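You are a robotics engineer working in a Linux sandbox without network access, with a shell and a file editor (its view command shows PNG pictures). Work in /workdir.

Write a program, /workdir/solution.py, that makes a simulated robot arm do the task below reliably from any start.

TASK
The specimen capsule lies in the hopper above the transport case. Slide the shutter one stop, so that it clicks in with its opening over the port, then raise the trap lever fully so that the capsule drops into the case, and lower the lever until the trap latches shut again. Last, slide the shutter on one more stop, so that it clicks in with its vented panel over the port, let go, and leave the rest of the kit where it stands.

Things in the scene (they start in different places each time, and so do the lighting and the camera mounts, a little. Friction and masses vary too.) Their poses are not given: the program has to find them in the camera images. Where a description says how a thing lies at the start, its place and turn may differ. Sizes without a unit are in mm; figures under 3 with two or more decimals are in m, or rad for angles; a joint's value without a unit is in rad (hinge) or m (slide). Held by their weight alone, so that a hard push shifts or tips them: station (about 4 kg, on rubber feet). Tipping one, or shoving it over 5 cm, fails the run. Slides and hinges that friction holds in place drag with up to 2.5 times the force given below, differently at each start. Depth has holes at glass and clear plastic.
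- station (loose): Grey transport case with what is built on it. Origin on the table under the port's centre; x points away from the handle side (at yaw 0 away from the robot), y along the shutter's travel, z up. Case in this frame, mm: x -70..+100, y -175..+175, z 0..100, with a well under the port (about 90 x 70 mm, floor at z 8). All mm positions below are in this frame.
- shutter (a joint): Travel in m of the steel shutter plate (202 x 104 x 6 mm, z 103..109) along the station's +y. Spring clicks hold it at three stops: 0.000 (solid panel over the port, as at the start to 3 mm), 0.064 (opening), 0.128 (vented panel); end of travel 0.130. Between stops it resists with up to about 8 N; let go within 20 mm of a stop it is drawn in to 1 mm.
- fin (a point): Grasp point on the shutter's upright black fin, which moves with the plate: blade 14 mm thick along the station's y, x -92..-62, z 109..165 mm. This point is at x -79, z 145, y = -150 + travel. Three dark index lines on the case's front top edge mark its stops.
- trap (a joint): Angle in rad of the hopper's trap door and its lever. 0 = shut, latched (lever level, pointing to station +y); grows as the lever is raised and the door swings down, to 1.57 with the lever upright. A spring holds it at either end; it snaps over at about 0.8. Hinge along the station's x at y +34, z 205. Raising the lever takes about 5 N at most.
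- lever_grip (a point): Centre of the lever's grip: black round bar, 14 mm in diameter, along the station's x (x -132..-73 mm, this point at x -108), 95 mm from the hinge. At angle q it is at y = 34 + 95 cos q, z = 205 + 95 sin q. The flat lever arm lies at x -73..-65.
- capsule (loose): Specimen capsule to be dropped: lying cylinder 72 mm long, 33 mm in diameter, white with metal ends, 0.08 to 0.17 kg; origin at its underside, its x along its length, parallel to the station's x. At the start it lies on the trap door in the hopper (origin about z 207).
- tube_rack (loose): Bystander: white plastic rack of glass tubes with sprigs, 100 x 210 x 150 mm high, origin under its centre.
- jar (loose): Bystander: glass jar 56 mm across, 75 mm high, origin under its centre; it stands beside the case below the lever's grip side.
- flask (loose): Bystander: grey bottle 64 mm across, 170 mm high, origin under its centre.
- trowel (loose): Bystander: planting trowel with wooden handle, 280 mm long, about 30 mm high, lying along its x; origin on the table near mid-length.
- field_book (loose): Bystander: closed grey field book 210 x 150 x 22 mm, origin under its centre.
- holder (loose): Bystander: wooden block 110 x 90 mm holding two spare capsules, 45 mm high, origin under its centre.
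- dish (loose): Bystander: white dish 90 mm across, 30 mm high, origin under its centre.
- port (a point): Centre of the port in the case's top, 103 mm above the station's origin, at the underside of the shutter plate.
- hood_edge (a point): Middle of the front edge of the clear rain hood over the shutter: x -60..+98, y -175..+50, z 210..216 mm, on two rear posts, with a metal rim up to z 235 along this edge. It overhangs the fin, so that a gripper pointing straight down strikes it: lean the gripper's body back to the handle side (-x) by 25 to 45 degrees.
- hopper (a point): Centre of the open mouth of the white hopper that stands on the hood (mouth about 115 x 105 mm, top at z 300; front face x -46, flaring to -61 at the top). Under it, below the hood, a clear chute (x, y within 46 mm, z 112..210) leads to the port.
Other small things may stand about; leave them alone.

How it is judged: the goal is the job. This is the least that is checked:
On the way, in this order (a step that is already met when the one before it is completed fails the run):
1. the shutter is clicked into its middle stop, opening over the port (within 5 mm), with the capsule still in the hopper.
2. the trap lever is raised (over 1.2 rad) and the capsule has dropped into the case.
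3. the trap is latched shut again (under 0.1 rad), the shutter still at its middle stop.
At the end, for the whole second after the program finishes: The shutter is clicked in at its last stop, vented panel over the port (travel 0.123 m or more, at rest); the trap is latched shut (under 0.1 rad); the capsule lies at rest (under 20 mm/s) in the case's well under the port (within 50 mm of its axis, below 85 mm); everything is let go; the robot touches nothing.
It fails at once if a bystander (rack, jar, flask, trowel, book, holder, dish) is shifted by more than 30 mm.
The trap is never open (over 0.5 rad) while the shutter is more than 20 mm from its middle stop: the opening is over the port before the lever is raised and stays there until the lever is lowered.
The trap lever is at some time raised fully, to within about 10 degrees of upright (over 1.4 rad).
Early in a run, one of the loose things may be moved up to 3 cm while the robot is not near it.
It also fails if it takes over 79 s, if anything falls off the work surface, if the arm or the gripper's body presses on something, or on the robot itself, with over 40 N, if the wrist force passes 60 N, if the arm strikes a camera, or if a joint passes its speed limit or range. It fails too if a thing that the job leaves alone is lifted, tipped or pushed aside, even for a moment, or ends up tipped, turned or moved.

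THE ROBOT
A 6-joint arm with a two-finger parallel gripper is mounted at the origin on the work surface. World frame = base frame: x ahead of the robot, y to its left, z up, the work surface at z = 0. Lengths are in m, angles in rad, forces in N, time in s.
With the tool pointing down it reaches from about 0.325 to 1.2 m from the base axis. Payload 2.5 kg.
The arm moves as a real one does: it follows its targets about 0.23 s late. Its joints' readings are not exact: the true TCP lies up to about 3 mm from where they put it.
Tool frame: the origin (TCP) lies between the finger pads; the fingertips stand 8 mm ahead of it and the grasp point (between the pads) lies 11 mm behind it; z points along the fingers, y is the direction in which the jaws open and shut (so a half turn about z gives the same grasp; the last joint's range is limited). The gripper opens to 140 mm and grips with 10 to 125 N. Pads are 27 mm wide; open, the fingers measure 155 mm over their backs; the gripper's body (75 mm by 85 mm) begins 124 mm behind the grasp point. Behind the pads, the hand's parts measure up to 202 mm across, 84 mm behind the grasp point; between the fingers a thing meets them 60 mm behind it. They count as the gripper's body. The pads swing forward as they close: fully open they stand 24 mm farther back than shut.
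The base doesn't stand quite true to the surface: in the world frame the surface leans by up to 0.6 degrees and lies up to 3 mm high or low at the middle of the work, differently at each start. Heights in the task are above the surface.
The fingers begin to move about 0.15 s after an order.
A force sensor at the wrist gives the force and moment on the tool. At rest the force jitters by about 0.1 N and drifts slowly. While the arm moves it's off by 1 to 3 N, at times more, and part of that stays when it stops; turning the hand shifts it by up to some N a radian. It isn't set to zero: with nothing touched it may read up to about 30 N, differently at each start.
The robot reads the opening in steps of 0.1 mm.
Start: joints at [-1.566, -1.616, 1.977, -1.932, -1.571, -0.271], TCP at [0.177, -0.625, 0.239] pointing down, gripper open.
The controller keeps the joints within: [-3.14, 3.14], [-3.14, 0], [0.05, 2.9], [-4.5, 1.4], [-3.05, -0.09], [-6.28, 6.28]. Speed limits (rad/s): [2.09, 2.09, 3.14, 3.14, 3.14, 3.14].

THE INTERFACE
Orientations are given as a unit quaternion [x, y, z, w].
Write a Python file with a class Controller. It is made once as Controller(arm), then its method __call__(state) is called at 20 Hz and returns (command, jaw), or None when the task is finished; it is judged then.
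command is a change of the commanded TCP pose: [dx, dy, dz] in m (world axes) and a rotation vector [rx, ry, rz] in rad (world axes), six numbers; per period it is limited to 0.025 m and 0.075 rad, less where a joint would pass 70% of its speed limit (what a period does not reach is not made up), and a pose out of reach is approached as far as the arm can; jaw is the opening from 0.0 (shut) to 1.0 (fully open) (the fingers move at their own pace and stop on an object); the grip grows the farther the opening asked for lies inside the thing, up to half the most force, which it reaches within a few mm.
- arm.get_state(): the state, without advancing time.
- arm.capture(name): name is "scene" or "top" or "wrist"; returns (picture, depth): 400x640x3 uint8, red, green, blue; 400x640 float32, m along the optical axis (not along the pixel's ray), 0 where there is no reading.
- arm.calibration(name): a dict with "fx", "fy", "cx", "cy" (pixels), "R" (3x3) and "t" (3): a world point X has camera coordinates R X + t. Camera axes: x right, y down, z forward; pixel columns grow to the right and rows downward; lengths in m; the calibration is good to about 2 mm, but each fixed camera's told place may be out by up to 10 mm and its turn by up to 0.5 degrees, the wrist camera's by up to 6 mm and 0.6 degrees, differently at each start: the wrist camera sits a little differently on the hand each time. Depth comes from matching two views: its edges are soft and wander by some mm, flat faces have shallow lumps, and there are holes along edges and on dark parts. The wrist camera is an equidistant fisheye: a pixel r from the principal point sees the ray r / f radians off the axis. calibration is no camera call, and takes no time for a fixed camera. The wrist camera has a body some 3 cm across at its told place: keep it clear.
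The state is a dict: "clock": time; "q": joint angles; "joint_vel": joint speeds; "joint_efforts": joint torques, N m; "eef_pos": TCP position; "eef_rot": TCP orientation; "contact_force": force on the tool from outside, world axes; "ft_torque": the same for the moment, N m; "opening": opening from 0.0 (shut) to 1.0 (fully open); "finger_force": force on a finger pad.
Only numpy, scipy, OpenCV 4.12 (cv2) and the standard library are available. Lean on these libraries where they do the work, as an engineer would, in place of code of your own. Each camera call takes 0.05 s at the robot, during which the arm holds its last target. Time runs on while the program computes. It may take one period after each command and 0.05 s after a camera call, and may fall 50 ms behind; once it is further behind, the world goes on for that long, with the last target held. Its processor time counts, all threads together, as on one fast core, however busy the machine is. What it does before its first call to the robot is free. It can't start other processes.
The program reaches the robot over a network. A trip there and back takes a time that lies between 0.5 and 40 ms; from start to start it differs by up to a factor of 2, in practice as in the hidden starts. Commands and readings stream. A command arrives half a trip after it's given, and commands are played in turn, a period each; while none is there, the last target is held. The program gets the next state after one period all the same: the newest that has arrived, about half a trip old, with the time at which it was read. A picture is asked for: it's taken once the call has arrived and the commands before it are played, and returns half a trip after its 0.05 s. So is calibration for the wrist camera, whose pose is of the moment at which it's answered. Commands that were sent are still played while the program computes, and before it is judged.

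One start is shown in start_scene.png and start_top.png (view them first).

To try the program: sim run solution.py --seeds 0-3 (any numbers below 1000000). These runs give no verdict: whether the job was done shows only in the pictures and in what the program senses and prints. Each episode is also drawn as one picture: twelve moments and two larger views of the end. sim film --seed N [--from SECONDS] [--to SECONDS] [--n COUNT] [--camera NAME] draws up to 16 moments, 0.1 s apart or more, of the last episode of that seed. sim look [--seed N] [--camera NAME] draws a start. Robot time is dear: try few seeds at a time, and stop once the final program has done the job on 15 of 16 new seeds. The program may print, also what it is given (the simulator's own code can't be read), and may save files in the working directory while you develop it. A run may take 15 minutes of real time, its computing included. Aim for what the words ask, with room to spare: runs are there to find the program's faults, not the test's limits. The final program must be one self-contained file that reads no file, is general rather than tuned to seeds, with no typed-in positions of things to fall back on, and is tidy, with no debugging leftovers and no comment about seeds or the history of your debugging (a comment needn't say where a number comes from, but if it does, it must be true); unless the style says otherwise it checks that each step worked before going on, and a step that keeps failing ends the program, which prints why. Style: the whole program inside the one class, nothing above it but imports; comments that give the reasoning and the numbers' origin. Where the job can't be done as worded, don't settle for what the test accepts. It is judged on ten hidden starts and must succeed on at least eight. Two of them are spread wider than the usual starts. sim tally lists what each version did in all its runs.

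View /workdir/start_scene.png

View /workdir/start_top.png

```bash
cd /workdir; ls -la; sim --help; sim run --help; sim film --help; sim look --help; nproc; python3 -c "import sys; print(sys.version)"; pip list 2>/dev/null
```

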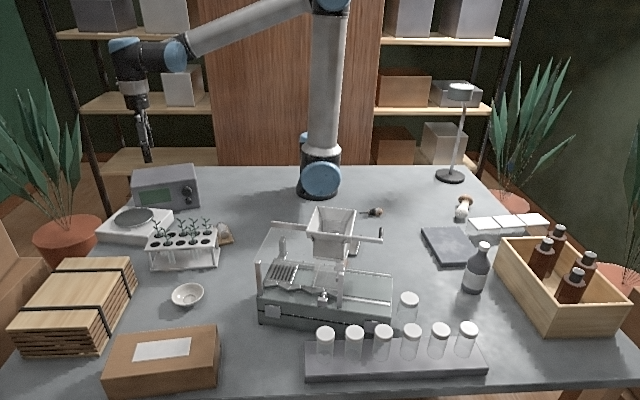

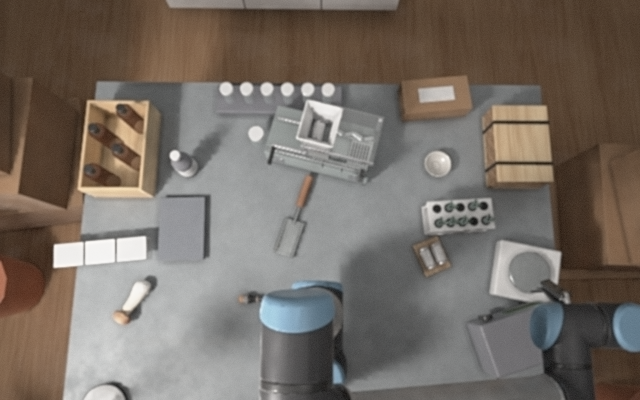

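```text
total 728
drwxr-xr-x  3 agent agent   4096 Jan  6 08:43 .
drwxr-xr-x 23 root  root    4096 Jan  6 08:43 ..
drwxr-xr-x  2 agent agent   4096 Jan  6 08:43 pics
-rw-r--r--  1 agent agent 399344 Jan  1  1970 start_scene.png
-rw-r--r--  1 agent agent 330508 Jan  1  1970 start_top.png
usage: sim [-h] {run,look,film,tally} ...

positional arguments:
  {run,look,film,tally}

options:
  -h, --help            show this help message and exit
usage: sim run [-h] [--seeds SEEDS] [--film] program

positional arguments:
  program

options:
  -h, --help     show this help message and exit
  --seeds SEEDS
  --film
usage: sim film [-h] [--seed SEED] [--from START] [--to STOP] [--n N]
                [--camera CAMERA]

options:
  -h, --help       show this help message and exit
  --seed SEED
  --from START
  --to STOP
  --n N
  --camera CAMERA
usage: sim look [-h] [--seed SEED] [--camera CAMERA]

options:
  -h, --help       show this help message and exit
  --seed SEED
  --camera CAMERA
4
3.13.15 (main, Aug  5 2026, 12:25:43) [GCC 15.3.0]
```

```bash
cd /workdir; mkdir -p dev data; cat > dev/cap.py <<'E'
import numpy as np, time, pickle, os
class Controller:
    def __init__(s, arm):
        s.arm=arm
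    def __call__(s, st):
        d={'st':st}
        for n in ['scene','top','wrist']:
            d[n]=(s.arm.capture(n), s.arm.calibration(n))
        print(st); print({n:d[n][1] for n in ['scene','top','wrist']})
        k=len([f for f in os.listdir('/workdir/data') if f.startswith('s')])
        pickle.dump(d,open(f'/workdir/data/s{k}.pkl','wb'))
        return None
E
sim run dev/cap.py --seeds 0-0; ls data pics; python3 -c "import cv2,scipy,numpy;print(cv2.__version__,scipy.__version__,numpy.__version__)"; python3 -c "import matplotlib"; sim tally
```

```text
seed 0: ran (1.58 s)
  peaks (forces smoothed over 0.04 s; joint_speed as a share of its limit): {'wrist_N': 0.03, 'joint_speed': 0.0}
  printed:
    {'clock': 0.0, 'q': array([-1.56602148, -1.61631177,  1.9774411 , -1.93189179, -1.57080077,
           -0.27105583]), 'joint_vel': array([ 0.00226233, -0.00103876, -0.00380378, -0.00178427, -0.00343898,
           -0.00021478]), 'joint_efforts': array([-1.63894173e-01, -3.97090772e+01, -4.47653278e+01, -4.28807190e+00,
           -9.72869828e-03,  3.70350662e-03]), 'eef_pos': array([ 0.17698676, -0.62542836,  0.23919311]), 'eef_rot': array([ 7.97604633e-01, -6.03180610e-01, -1.20466828e-05, -1.21097223e-05]), 'contact_force': array([ 2.73364525,  4.92252066, -8.22407229]), 'ft_torque': array([ 0.16851579, -0.01561367,  0.04737868]), 'finger_force': 0.0, 'opening': 1.0000857142857142}
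    {'scene': {'fx': 371.89168725352255, 'fy': 371.89168725352255, 'cx': 321.31005161057794, 'cy': 208.81663435172115, 'R': array([[ 0.075368  ,  0.99705674,  0.01405434],
           [ 0.52889865, -0.02802331, -0.8482222 ],
           [-0.84533182,  0.07136213, -0.52945403]]), 't': array([-0.02750104, -0.09914329,  1.68775756])}, 'top': {'fx': 464.6708341813033, 'fy': 464.6708341813033, 'cx': 326.9115523245615, 'cy': 200.07255879737062, 'R': array([[-0.02573357, -0.99963647, -0.00804384],
           [-0.97934248,  0.02682389, -0.20042151],
           [ 0.20056442,  0.00272011, -0.97967674]]), 't': array([-0.01438873,  0.53213142,  1.46140749])}, 'wrist': {'fx': 316.9780160123623, 'fy': 316.9780160123623, 'cx': 315.89561856782854, 'cy': 201.29684689082436, 'R': array([[-9.62180563e-01, -2.72412303e-01, -3.19748627e-04],
           [-2.65663989e-01,  9.38084078e-01,  2.22308138e-01],
           [-6.02595207e-02,  2.13985515e-01, -9.74976405e-01]]), 't': array([0.02609033, 0.60439688, 0.60438938])}}
1 run
data:
s0.pkl

pics:
4.12.0 1.16.1 2.3.5
version 1, dev/cap.py: 1 runs, on seeds 0; peak wrist force 0 N, highest fall 0 mm, largest shift of a thing to be left alone 0 mm
The program as it stands hasn't run.
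Traceback (most recent call last):
  File "<string>", line 1, in <module>
    import matplotlib
ModuleNotFoundError: No module named 'matplotlib'
```

```bash
cd /workdir; for s in 1 2 3; do sim look --seed $s --camera top; done; sim look --seed 1 --camera scene; ls pics; cat > dev/v.py <<'E'
import pickle,cv2,numpy as np
d=pickle.load(open('data/s0.pkl','rb'))
rows=[]
for n in ['scene','top','wrist']:
    (im,dp),c=d[n]
    print(n,-c['R'].T@c['t'])
    v=cv2.applyColorMap(np.clip(dp/2*255,0,255).astype(np.uint8),cv2.COLORMAP_TURBO); v[dp==0]=0
    rows.append(np.hstack([im[:,:,::-1],v]))
cv2.imwrite('pics/a.png',np.vstack(rows))
from scipy.spatial.transform import Rotation as Ro
st=d['st'];R=Ro.from_quat(st['eef_rot']).as_matrix();c=d['wrist'][1]
print(R.T@(-c['R'].T@c['t']-st['eef_pos']), R.T@c['R'].T)
E
python3 dev/v.py
```

View /workdir/pics/a.png

```text
picture: /workdir/pics/look_1.png
picture: /workdir/pics/look_2.png
picture: /workdir/pics/look_3.png
picture: /workdir/pics/look_4.png
look_1.png
look_2.png
look_3.png
look_4.png
scene [ 1.48122461 -0.09580021  0.809881  ]
top [ 0.22766228 -0.03263253  1.53824177]
wrist [ 0.22209031 -0.68919834  0.45491138]
[ 0.07363591 -0.02603212 -0.21572064] [[ 6.86182501e-05 -9.74983966e-01 -2.22275191e-01]
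 [ 9.99999948e-01  1.36909800e-04 -2.91830198e-04]
 [ 3.14961416e-04 -2.22275159e-01  9.74983925e-01]]
```

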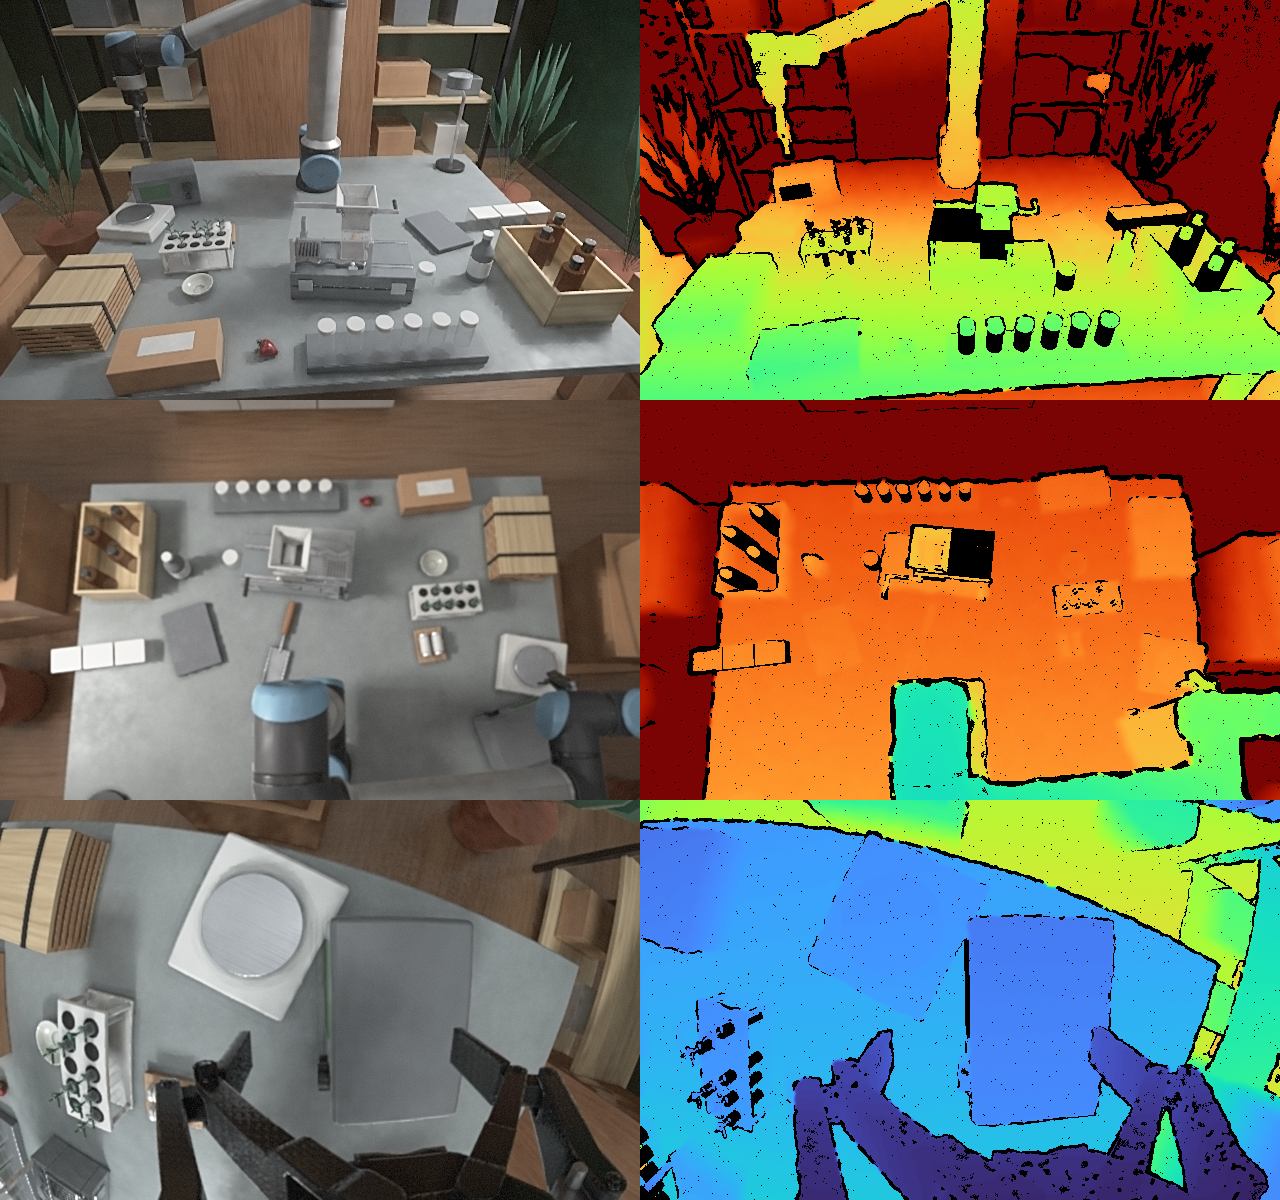

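```bash
cd /workdir; python3 -c "
import cv2,numpy as np
a=[cv2.imread(f'pics/look_{i}.png') for i in (1,2,3,4)];print([x.shape for x in a])
cv2.imwrite('pics/a.png',np.vstack([np.hstack(a[:2]),np.hstack(a[2:])]))"; sim look --seed 1 --camera foo
```

View /workdir/pics/a.png

```text
[(400, 640, 3), (400, 640, 3), (400, 640, 3), (400, 640, 3)]
refused: cameras: scene, top, wrist
```

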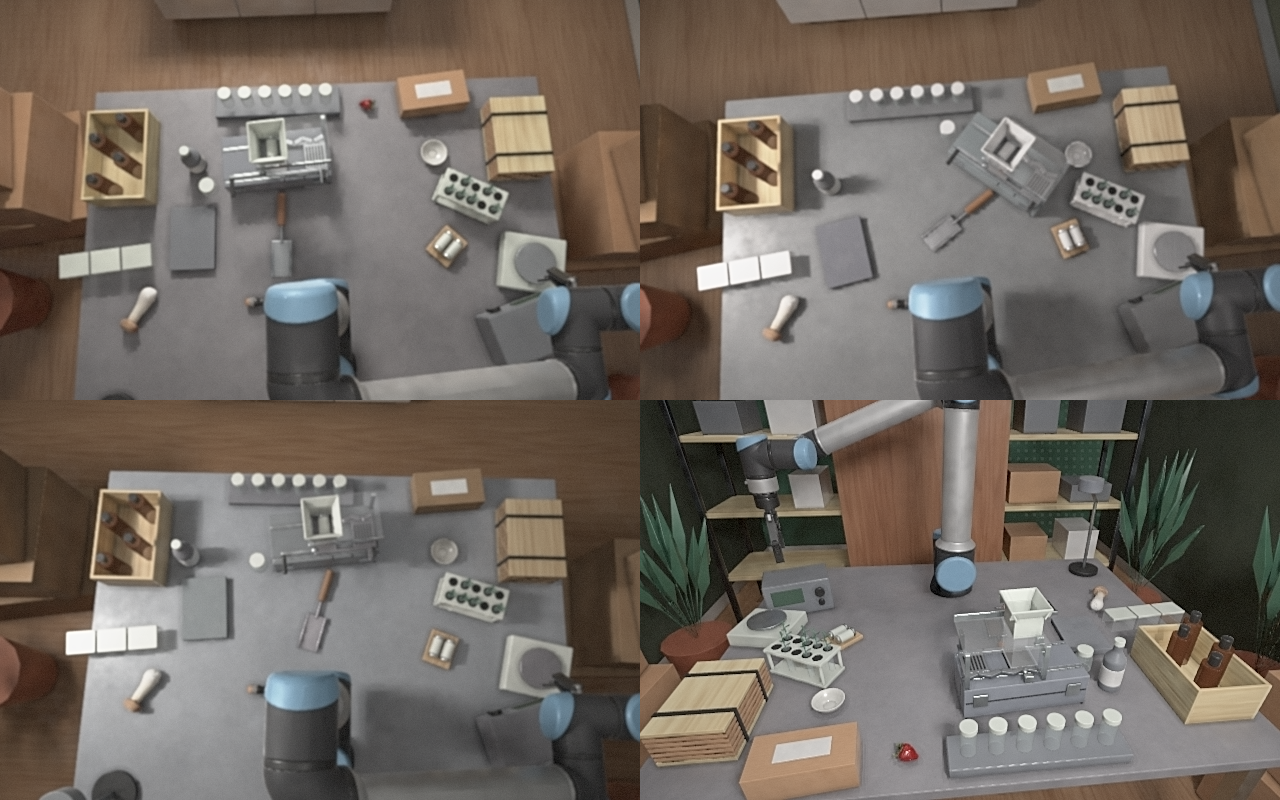

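```bash
cd /workdir; sed -i '/print(st)/d' dev/cap.py; sim run dev/cap.py --seeds 1-11 | grep -c ran; ls data; cat > dev/kin.py <<'E'
import numpy as np,pickle
from scipy.spatial.transform import Rotation as Ro
D=[0.1807,0,0,0.17415,0.11985,0.11655];A=[0,-0.6127,-0.57155,0,0,0];AL=[np.pi/2,0,0,np.pi/2,-np.pi/2,0]
def chain(q):
    T=np.diag([-1.,-1,1,1]);out=[]
    for t,d,a,al in zip(q,D,A,AL):
        c,s,ca,sa=np.cos(t),np.sin(t),np.cos(al),np.sin(al)
        T=T@np.array([[c,-s*ca,s*sa,a*c],[s,c*ca,-c*sa,a*s],[0,sa,ca,d],[0,0,0,1]]);out.append(T)
    return out
if __name__=='__main__':
  for k in range(3):
    st=pickle.load(open(f'data/s{k}.pkl','rb'))['st']
    T=np.eye(4);T[:3,:3]=Ro.from_quat(st['eef_rot']).as_matrix();T[:3,3]=st['eef_pos']
    print(st['q']);print((np.linalg.inv(chain(st['q'])[-1])@T).round(4))
E
python3 dev/kin.py
cat > dev/hm.py <<'E'
import pickle,cv2,numpy as np
def cloud(dp,c,fish=False):
    v,u=np.mgrid[:400,:640];x=(u-c['cx'])/c['fx'];y=(v-c['cy'])/c['fy']
    if fish:
        r=np.hypot(x,y)+1e-9;k=np.tan(np.minimum(r,1.5))/r;x=x*k;y=y*k
    P=np.dstack([x*dp,y*dp,dp]);return (P-c['t'])@c['R']
if __name__=='__main__':
  ims=[]
  for k in range(12):
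    d=pickle.load(open(f'data/s{k}.pkl','rb'));H=np.zeros((150,200))
    for n in ['top','scene']:
        (im,dp),c=d[n];P=cloud(dp,c)[dp>0];P=P[(P[:,2]<.4)]
        i=((1.0-P[:,0])/.004).astype(int);j=((0.4-P[:,1])/.004).astype(int);m=(i>=0)&(i<150)&(j>=0)&(j<200)
        np.maximum.at(H,(i[m],j[m]),P[m,2])
    ims.append(cv2.resize(cv2.applyColorMap(np.clip(H/.32*255,0,255).astype(np.uint8),cv2.COLORMAP_TURBO),None,fx=2,fy=2,interpolation=0))
  cv2.imwrite('pics/a.png',np.vstack([np.hstack(ims[i:i+4]) for i in (0,4,8)]))
E
python3 dev/hm.py
```

View /workdir/pics/a.png

```text
11
s0.pkl
s1.pkl
s10.pkl
s11.pkl
s2.pkl
s3.pkl
s4.pkl
s5.pkl
s6.pkl
s7.pkl
s8.pkl
s9.pkl
[-1.56602148 -1.61631177  1.9774411  -1.93189179 -1.57080077 -0.27105583]
[[ 0.000e+00  1.000e+00  0.000e+00  0.000e+00]
 [-1.000e+00  0.000e+00 -0.000e+00  4.000e-04]
 [-0.000e+00 -0.000e+00  1.000e+00  2.351e-01]
 [ 0.000e+00  0.000e+00  0.000e+00  1.000e+00]]
[-1.56598567 -1.61629168  1.97739544 -1.93189737 -1.57075837 -0.27100067]
[[ 0.000e+00  1.000e+00 -0.000e+00  0.000e+00]
 [-1.000e+00  0.000e+00  0.000e+00  4.000e-04]
 [ 0.000e+00 -0.000e+00  1.000e+00  2.351e-01]
 [ 0.000e+00  0.000e+00  0.000e+00  1.000e+00]]
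[-1.56596036 -1.61628705  1.9774214  -1.93189395 -1.57082182 -0.27096598]
[[ 0.000e+00  1.000e+00 -0.000e+00  0.000e+00]
 [-1.000e+00  0.000e+00  0.000e+00  4.000e-04]
 [-0.000e+00  0.000e+00  1.000e+00  2.351e-01]
 [ 0.000e+00  0.000e+00  0.000e+00  1.000e+00]]
```

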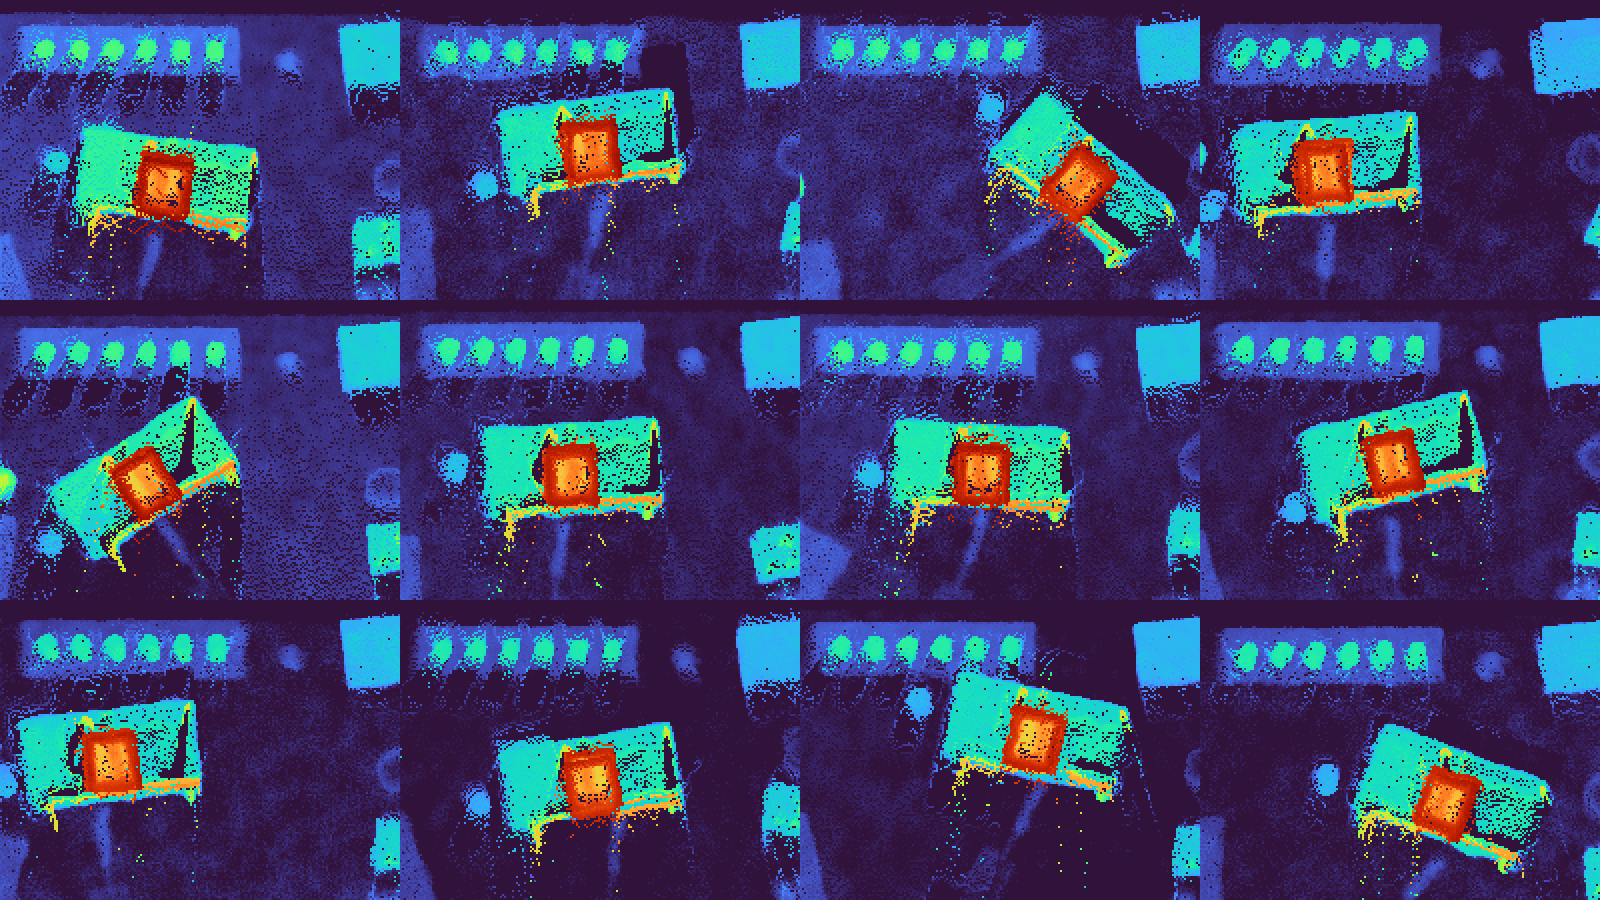

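```bash
cd /workdir; cat > dev/base.py <<'E'
import numpy as np, cv2, pickle, os, time
from scipy.spatial.transform import Rotation as Rot
class Controller:
    def __init__(s, arm):
        s.arm=arm; s.jaw=1.0; s.gen=None
    def __call__(s, st):
        s.state=st
        if s.gen is None:
            s.pos=np.array(st['eef_pos']); s.rot=Rot.from_quat(st['eef_rot']); s.gen=s.job()
        return next(s.gen,None)
    def step(s,p,r):
        d=np.r_[p-s.pos,(r*s.rot.inv()).as_rotvec()]; s.pos,s.rot=p,r
        return d,s.jaw
    def follow(s,path,T):
        n=max(int(np.ceil(T*20)),2)
        for i in range(1,n+1):
            yield s.step(*path(.5-.5*np.cos(np.pi*i/n)))
    def move(s,p,r,v=.25):
        p0,r0=s.pos,s.rot; w=(r*r0.inv()).as_rotvec()
        yield from s.follow(lambda u:(p0+u*(p-p0),Rot.from_rotvec(u*w)*r0),max(np.linalg.norm(p-p0)/v,np.linalg.norm(w)/.7,.5))
    def wait(s,T):
        for _ in range(int(T*20)): yield s.step(s.pos,s.rot)
    @staticmethod
    def cloud(dp,c,fish):
        v,u=np.nonzero(dp>0);x=(u-c['cx'])/c['fx'];y=(v-c['cy'])/c['fy'];z=dp[v,u]
        if fish:
            r=np.hypot(x,y)+1e-9;k=np.tan(np.minimum(r,1.5))/r;x=x*k;y=y*k
        return (np.c_[x*z,y*z,z]-c['t'])@c['R']
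    @staticmethod
    def coarse(P):
        r=np.hypot(P[:,0],P[:,1])
        P=P[(r>.3)&(r<1.1)&(P[:,0]>.25)&(P[:,2]<.33)]
        rim=P[P[:,2]>.265,:2]
        H,ex,ey=np.histogram2d(*rim.T,bins=[np.arange(.2,1.2,.01),np.arange(-1,1,.01)])
        S=cv2.boxFilter((H>0).astype(np.float32),-1,(13,13))
        i,j=np.unravel_index(S.argmax(),S.shape);c=np.array([ex[i],ey[j]])+.005
        c=cv2.minAreaRect(np.float32(np.c_[ex[np.nonzero(H>1)[0]],ey[np.nonzero(H>1)[1]]][np.linalg.norm(np.c_[ex[np.nonzero(H>1)[0]],ey[np.nonzero(H>1)[1]]]-c,axis=1)<.1]+.005))[0]
        c=np.array(c);Q=P[np.linalg.norm(P[:,:2]-c,axis=1)<.22]
        w=np.where(abs(Q[:,2]-.105)<.025,1.,np.where(Q[:,2]<.03,-1.,0));Q=Q[:,:2]-c
        ys=np.radians(np.arange(-85,86,1.));sc=[]
        for y in ys:
            a=Q@[np.cos(y),np.sin(y)];b=Q@[-np.sin(y),np.cos(y)]
            sc.append(w[(abs(a-.015)<.085)&(abs(b)<.175)].sum())
        return c,ys[np.argmax(sc)]
    def tool(s,p,lean,roll=0):
        r=Rot.from_euler('x',roll,degrees=True)*Rot.from_euler('y',-lean,degrees=True)*Rot.from_euler('x',np.pi)
        return s.o+s.R.apply(p),s.R*r
    def snap(s,name):
        yield from s.wait(.6)
        s.log[name]=(s.arm.capture('wrist'),s.arm.calibration('wrist'),s.arm.get_state())
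        print(name,s.state['clock'],s.state['q'].round(2),((s.state['eef_pos']-s.pos)*1e3).round(1),s.state['contact_force'].round(1),s.state['opening'])
    def job(s):
        s.log={}
        P=np.vstack([s.cloud(s.arm.capture(n)[1],s.arm.calibration(n),False) for n in('top','scene')])
        c,y=s.coarse(P);print(c,np.degrees(y));s.o=np.r_[c,0];s.R=Rot.from_euler('z',y);s.log['coarse']=(c,y)
        p,r=s.tool([-.15,0,.34],15)
        p0,r0=s.pos,s.rot;a0,a1=np.arctan2(p0[1],p0[0]),np.arctan2(p[1],p[0]);w=(r*r0.inv()).as_rotvec()
        def path(u):
            a=a0+u*(a1-a0);d=np.hypot(*p0[:2])*(1-u)+u*np.hypot(*p[:2])
            return np.array([d*np.cos(a),d*np.sin(a),p0[2]+u*(p[2]-p0[2])+.1*np.sin(np.pi*u)]),Rot.from_rotvec(u*w)*r0
        yield from s.follow(path,3.5)
        yield from s.snap('over')
        s.jaw=50/140
        yield from s.move(*s.tool([-.125,-.15,.225],30)); yield from s.snap('fin')
        s.jaw=24/140
        yield from s.move(*s.tool([-.125,-.05,.225],30)); yield from s.snap('fin2')
        s.jaw=50/140
        yield from s.move(*s.tool([-.125,.0,.34],10))
        yield from s.move(*s.tool([-.11,.129+.06,.205+.042],0,-55)); yield from s.snap('lever')
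        k=len([f for f in os.listdir('/workdir/data') if f.startswith('w')])
        pickle.dump(s.log,open(f'/workdir/data/w{k}.pkl','wb'))
E
python3 - <<'E'
import sys;sys.path.insert(0,'dev')
from base import *
for k in range(12):
    d=pickle.load(open(f'data/s{k}.pkl','rb'))
    P=np.vstack([Controller.cloud(d[n][0][1],d[n][1],False) for n in('top','scene')]);t=time.time();c,y=Controller.coarse(P);print(k,c.round(3),np.degrees(y).round(),np.degrees(np.arctan2(c[1],c[0])).round(),np.hypot(*c).round(3),round(time.time()-t,2))
E
sim run dev/base.py --seeds 0-2
cat > dev/vw.py <<'E'
import pickle,cv2,numpy as np,sys
d=pickle.load(open(sys.argv[1],'rb'));rows=[]
for n in (sys.argv[2:] or [k for k in d if k!='coarse']):
    (im,dp),c,st=d[n]
    v=cv2.applyColorMap(np.clip((dp-.1)/.55*255,0,255).astype(np.uint8),cv2.COLORMAP_TURBO); v[dp==0]=0
    rows.append(np.hstack([im[:,:,::-1],v]))
cv2.imwrite('pics/a.png',np.vstack(rows))
E
python3 dev/vw.py data/w0.pkl
```

View /workdir/pics/a.png

```text
0 [0.617 0.073] -12.0 7.0 0.621 0.03
1 [0.7  0.02] 7.0 2.0 0.7 0.03
2 [ 0.623 -0.153] -40.0 -14.0 0.641 0.03
3 [0.65  0.155] 5.0 13.0 0.668 0.02
4 [0.627 0.115] 34.0 10.0 0.637 0.02
5 [0.64 0.06] 4.0 5.0 0.643 0.02
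6 [0.65  0.035] -4.0 3.0 0.651 0.02
7 [0.669 0.015] 14.0 1.0 0.669 0.02
8 [0.672 0.18 ] 7.0 15.0 0.696 0.02
9 [0.63  0.015] 10.0 1.0 0.63 0.02
10 [ 0.709 -0.066] -18.0 -5.0 0.712 0.02
11 [ 0.59  -0.095] -22.0 -9.0 0.598 0.02
seed 0: ran (11.14 s, 0.05 s of it while the program computed)
  peaks (forces smoothed over 0.04 s; joint_speed as a share of its limit): {'wrist_N': 2.43, 'joint_speed': 0.45}
  printed:
    [0.625 0.07 ] -7.0
    over 4.3 [-0.2  -2.13  2.22 -1.92 -1.55 -0.08] [ 0.  -0.1  0. ] [ 0.  4. -9.] 1.0000857142857142
    fin 5.8167 [-0.73 -2.27  2.58 -2.31 -1.28 -0.54] [-0.   0.2  0.2] [ 0.3  3.9 -9.6] 0.35711428571428566
    fin2 7.0417 [-0.39 -2.21  2.57 -2.44 -1.44 -0.23] [-0.  -0.3  0. ] [-0.   3.8 -9.6] 0.17151428571428567
    lever 9.7083 [ 0.55 -1.28  1.72 -1.28 -2.27  0.95] [-0.  -0.1  0. ] [-0.5  2.6 -9.4] 0.35711428571428566
seed 1: ran (11.07 s)
  peaks (forces smoothed over 0.04 s; joint_speed as a share of its limit): {'wrist_N': 2.41, 'joint_speed': 0.45}
  printed:
    [0.65499997 0.155     ] 5.0
    over 4.25 [-0.1  -2.05  2.18 -1.96 -1.52 -0.18] [ 0.  -0.1  0.1] [ 0.8 -2.4 -2. ] 1.0000857142857142
    fin 5.7667 [-0.55 -2.09  2.51 -2.43 -1.27 -0.57] [-0.1  0.2  0.1] [ 0.  -2.4 -1.3] 0.35711428571428566
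    fin2 6.975 [-0.28 -2.08  2.52 -2.51 -1.39 -0.32] [ 0.  -0.3 -0. ] [ 0.5 -2.2 -1.4] 0.17151428571428567
    lever 9.6417 [ 0.67 -1.29  1.73 -1.35 -2.32  0.85] [ 0.  -0.1  0.1] [ 1.4 -1.6 -3.1] 0.35711428571428566
seed 2: ran (11.22 s, 0.05 s of it while the program computed)
  peaks (forces smoothed over 0.04 s; joint_speed as a share of its limit): {'wrist_N': 2.45, 'joint_speed': 0.47}
  printed:
    [ 0.62868857 -0.15557374] -41.0
    over 4.3167 [-0.39 -2.03  2.17 -1.96 -1.65  0.31] [-0.  -0.1  0. ] [-0.  -1.5 -6.6] 1.0000857142857142
    fin 5.85 [-0.82 -2.25  2.58 -2.42 -1.52 -0.09] [0.1 0.2 0.2] [-0.3 -1.7 -6.6] 0.35711428571428566
    fin2 7.0833 [-0.48 -2.07  2.52 -2.53 -1.69  0.2 ] [-0.3 -0.3  0. ] [-0.6 -1.3 -6.8] 0.17151428571428567
    lever 9.7667 [ 0.12 -1.12  1.47 -1.11 -2.15  1.09] [-0.1 -0.1  0. ] [-0.1 -1.5 -7.5] 0.35711428571428566
seed 0 drawn, picture: /workdir/pics/film_15_0.png
seed 1 drawn, picture: /workdir/pics/film_15_1.png
seed 2 drawn, picture: /workdir/pics/film_15_2.png
3 run
```

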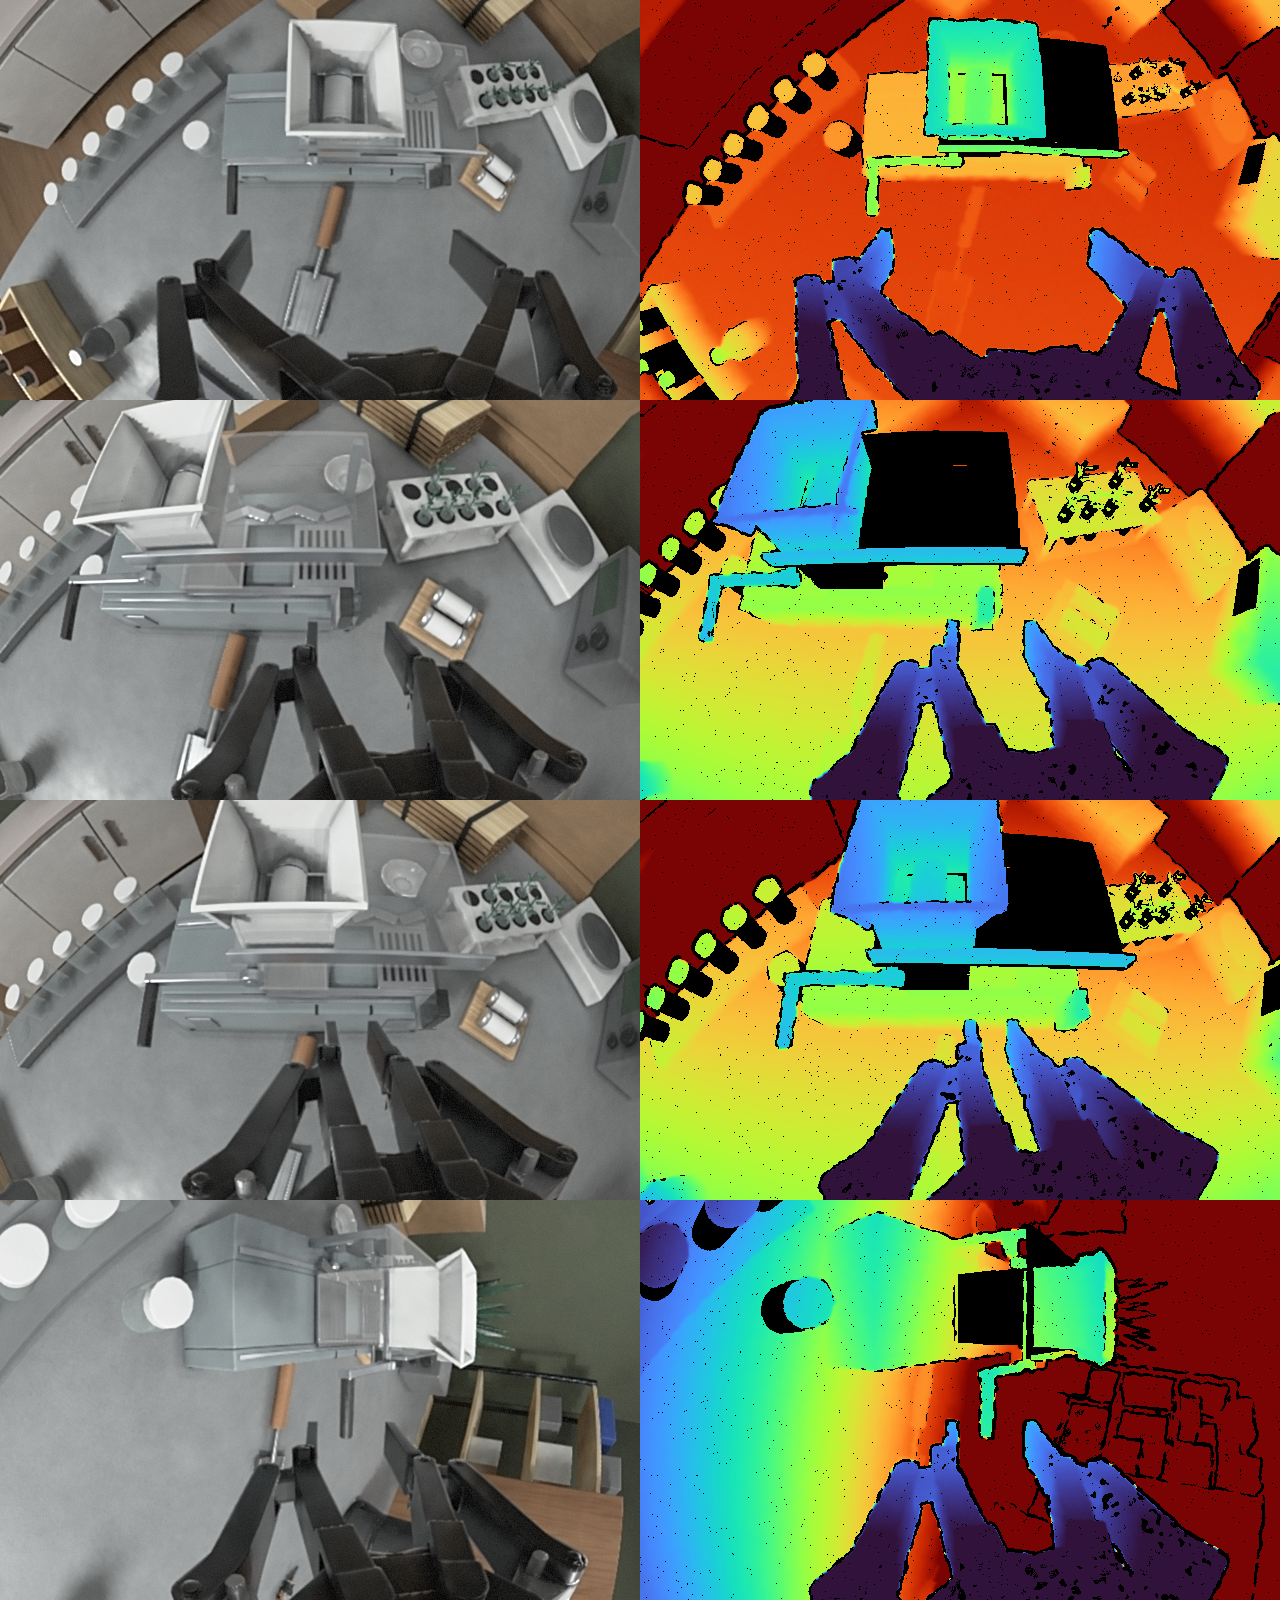

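```bash
cd /workdir; ls data; cat > dev/pl.py <<'E'
import sys;sys.path.insert(0,'dev')
from base import *
def plot(P,a,b,ra,rb,c,rc,S=2000):
    W=int((ra[1]-ra[0])*S);H=int((rb[1]-rb[0])*S);im=np.full((H,W,3),255,np.uint8)
    for x in np.arange(np.ceil(ra[0]*50)/50,ra[1],.02):
        j=int((x-ra[0])*S);im[:,min(j,W-1)]=220;cv2.putText(im,str(int(round(x*1e3))),(j-10,H-3),0,.3,(0,0,0))
    for x in np.arange(np.ceil(rb[0]*50)/50,rb[1],.02):
        j=int((rb[1]-x)*S);im[min(j,H-1)]=220;cv2.putText(im,str(int(round(x*1e3))),(0,j+3),0,.3,(0,0,0))
    P=P[np.argsort(P[:,c])]
    j=((P[:,a]-ra[0])*S).astype(int);i=((rb[1]-P[:,b])*S).astype(int);m=(j>=0)&(j<W-1)&(i>=0)&(i<H-1)
    col=cv2.applyColorMap(np.clip((P[m,c]-rc[0])/(rc[1]-rc[0])*255,0,255).astype(np.uint8)[:,None],cv2.COLORMAP_TURBO)[:,0]
    for di in(0,1):
        for dj in (0,1): im[i[m]+di,j[m]+dj]=col
    return im
def views(P):
    P=P[(abs(P[:,1])<.2)&(abs(P[:,0]+.01)<.15)&(P[:,2]<.33)]
    A=plot(P,1,0,(-.2,.2),(-.16,.14),2,(0,.31));B=plot(P*[-1,1,1],1,2,(-.2,.2),(-.02,.33),0,(-.1,.14));C=plot(P,0,2,(-.16,.14),(-.02,.33),1,(-.2,.2))
    out=np.full((1300,1400,3),255,np.uint8);out[:600,:A.shape[1]]=A[:600];out[600:600+B.shape[0],:B.shape[1]]=B;out[600:600+C.shape[0],800:800+C.shape[1]]=C
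    return out
if __name__=='__main__':
    d=pickle.load(open(sys.argv[1],'rb'));c,y=d['coarse'];R=Rot.from_euler('z',y)
    Ps=[]
    for n in sys.argv[2:]:
        (im,dp),cal,st=d[n];dp=dp*(dp>.23);Ps.append(R.inv().apply(Controller.cloud(dp,cal,True)-np.r_[c,0]))
    cv2.imwrite('pics/a.png',views(np.vstack(Ps)))
E
python3 dev/pl.py data/w0.pkl over fin lever
```

View /workdir/pics/a.png

```text
s0.pkl
s1.pkl
s10.pkl
s11.pkl
s2.pkl
s3.pkl
s4.pkl
s5.pkl
s6.pkl
s7.pkl
s8.pkl
s9.pkl
w0.pkl
w1.pkl
w2.pkl
```

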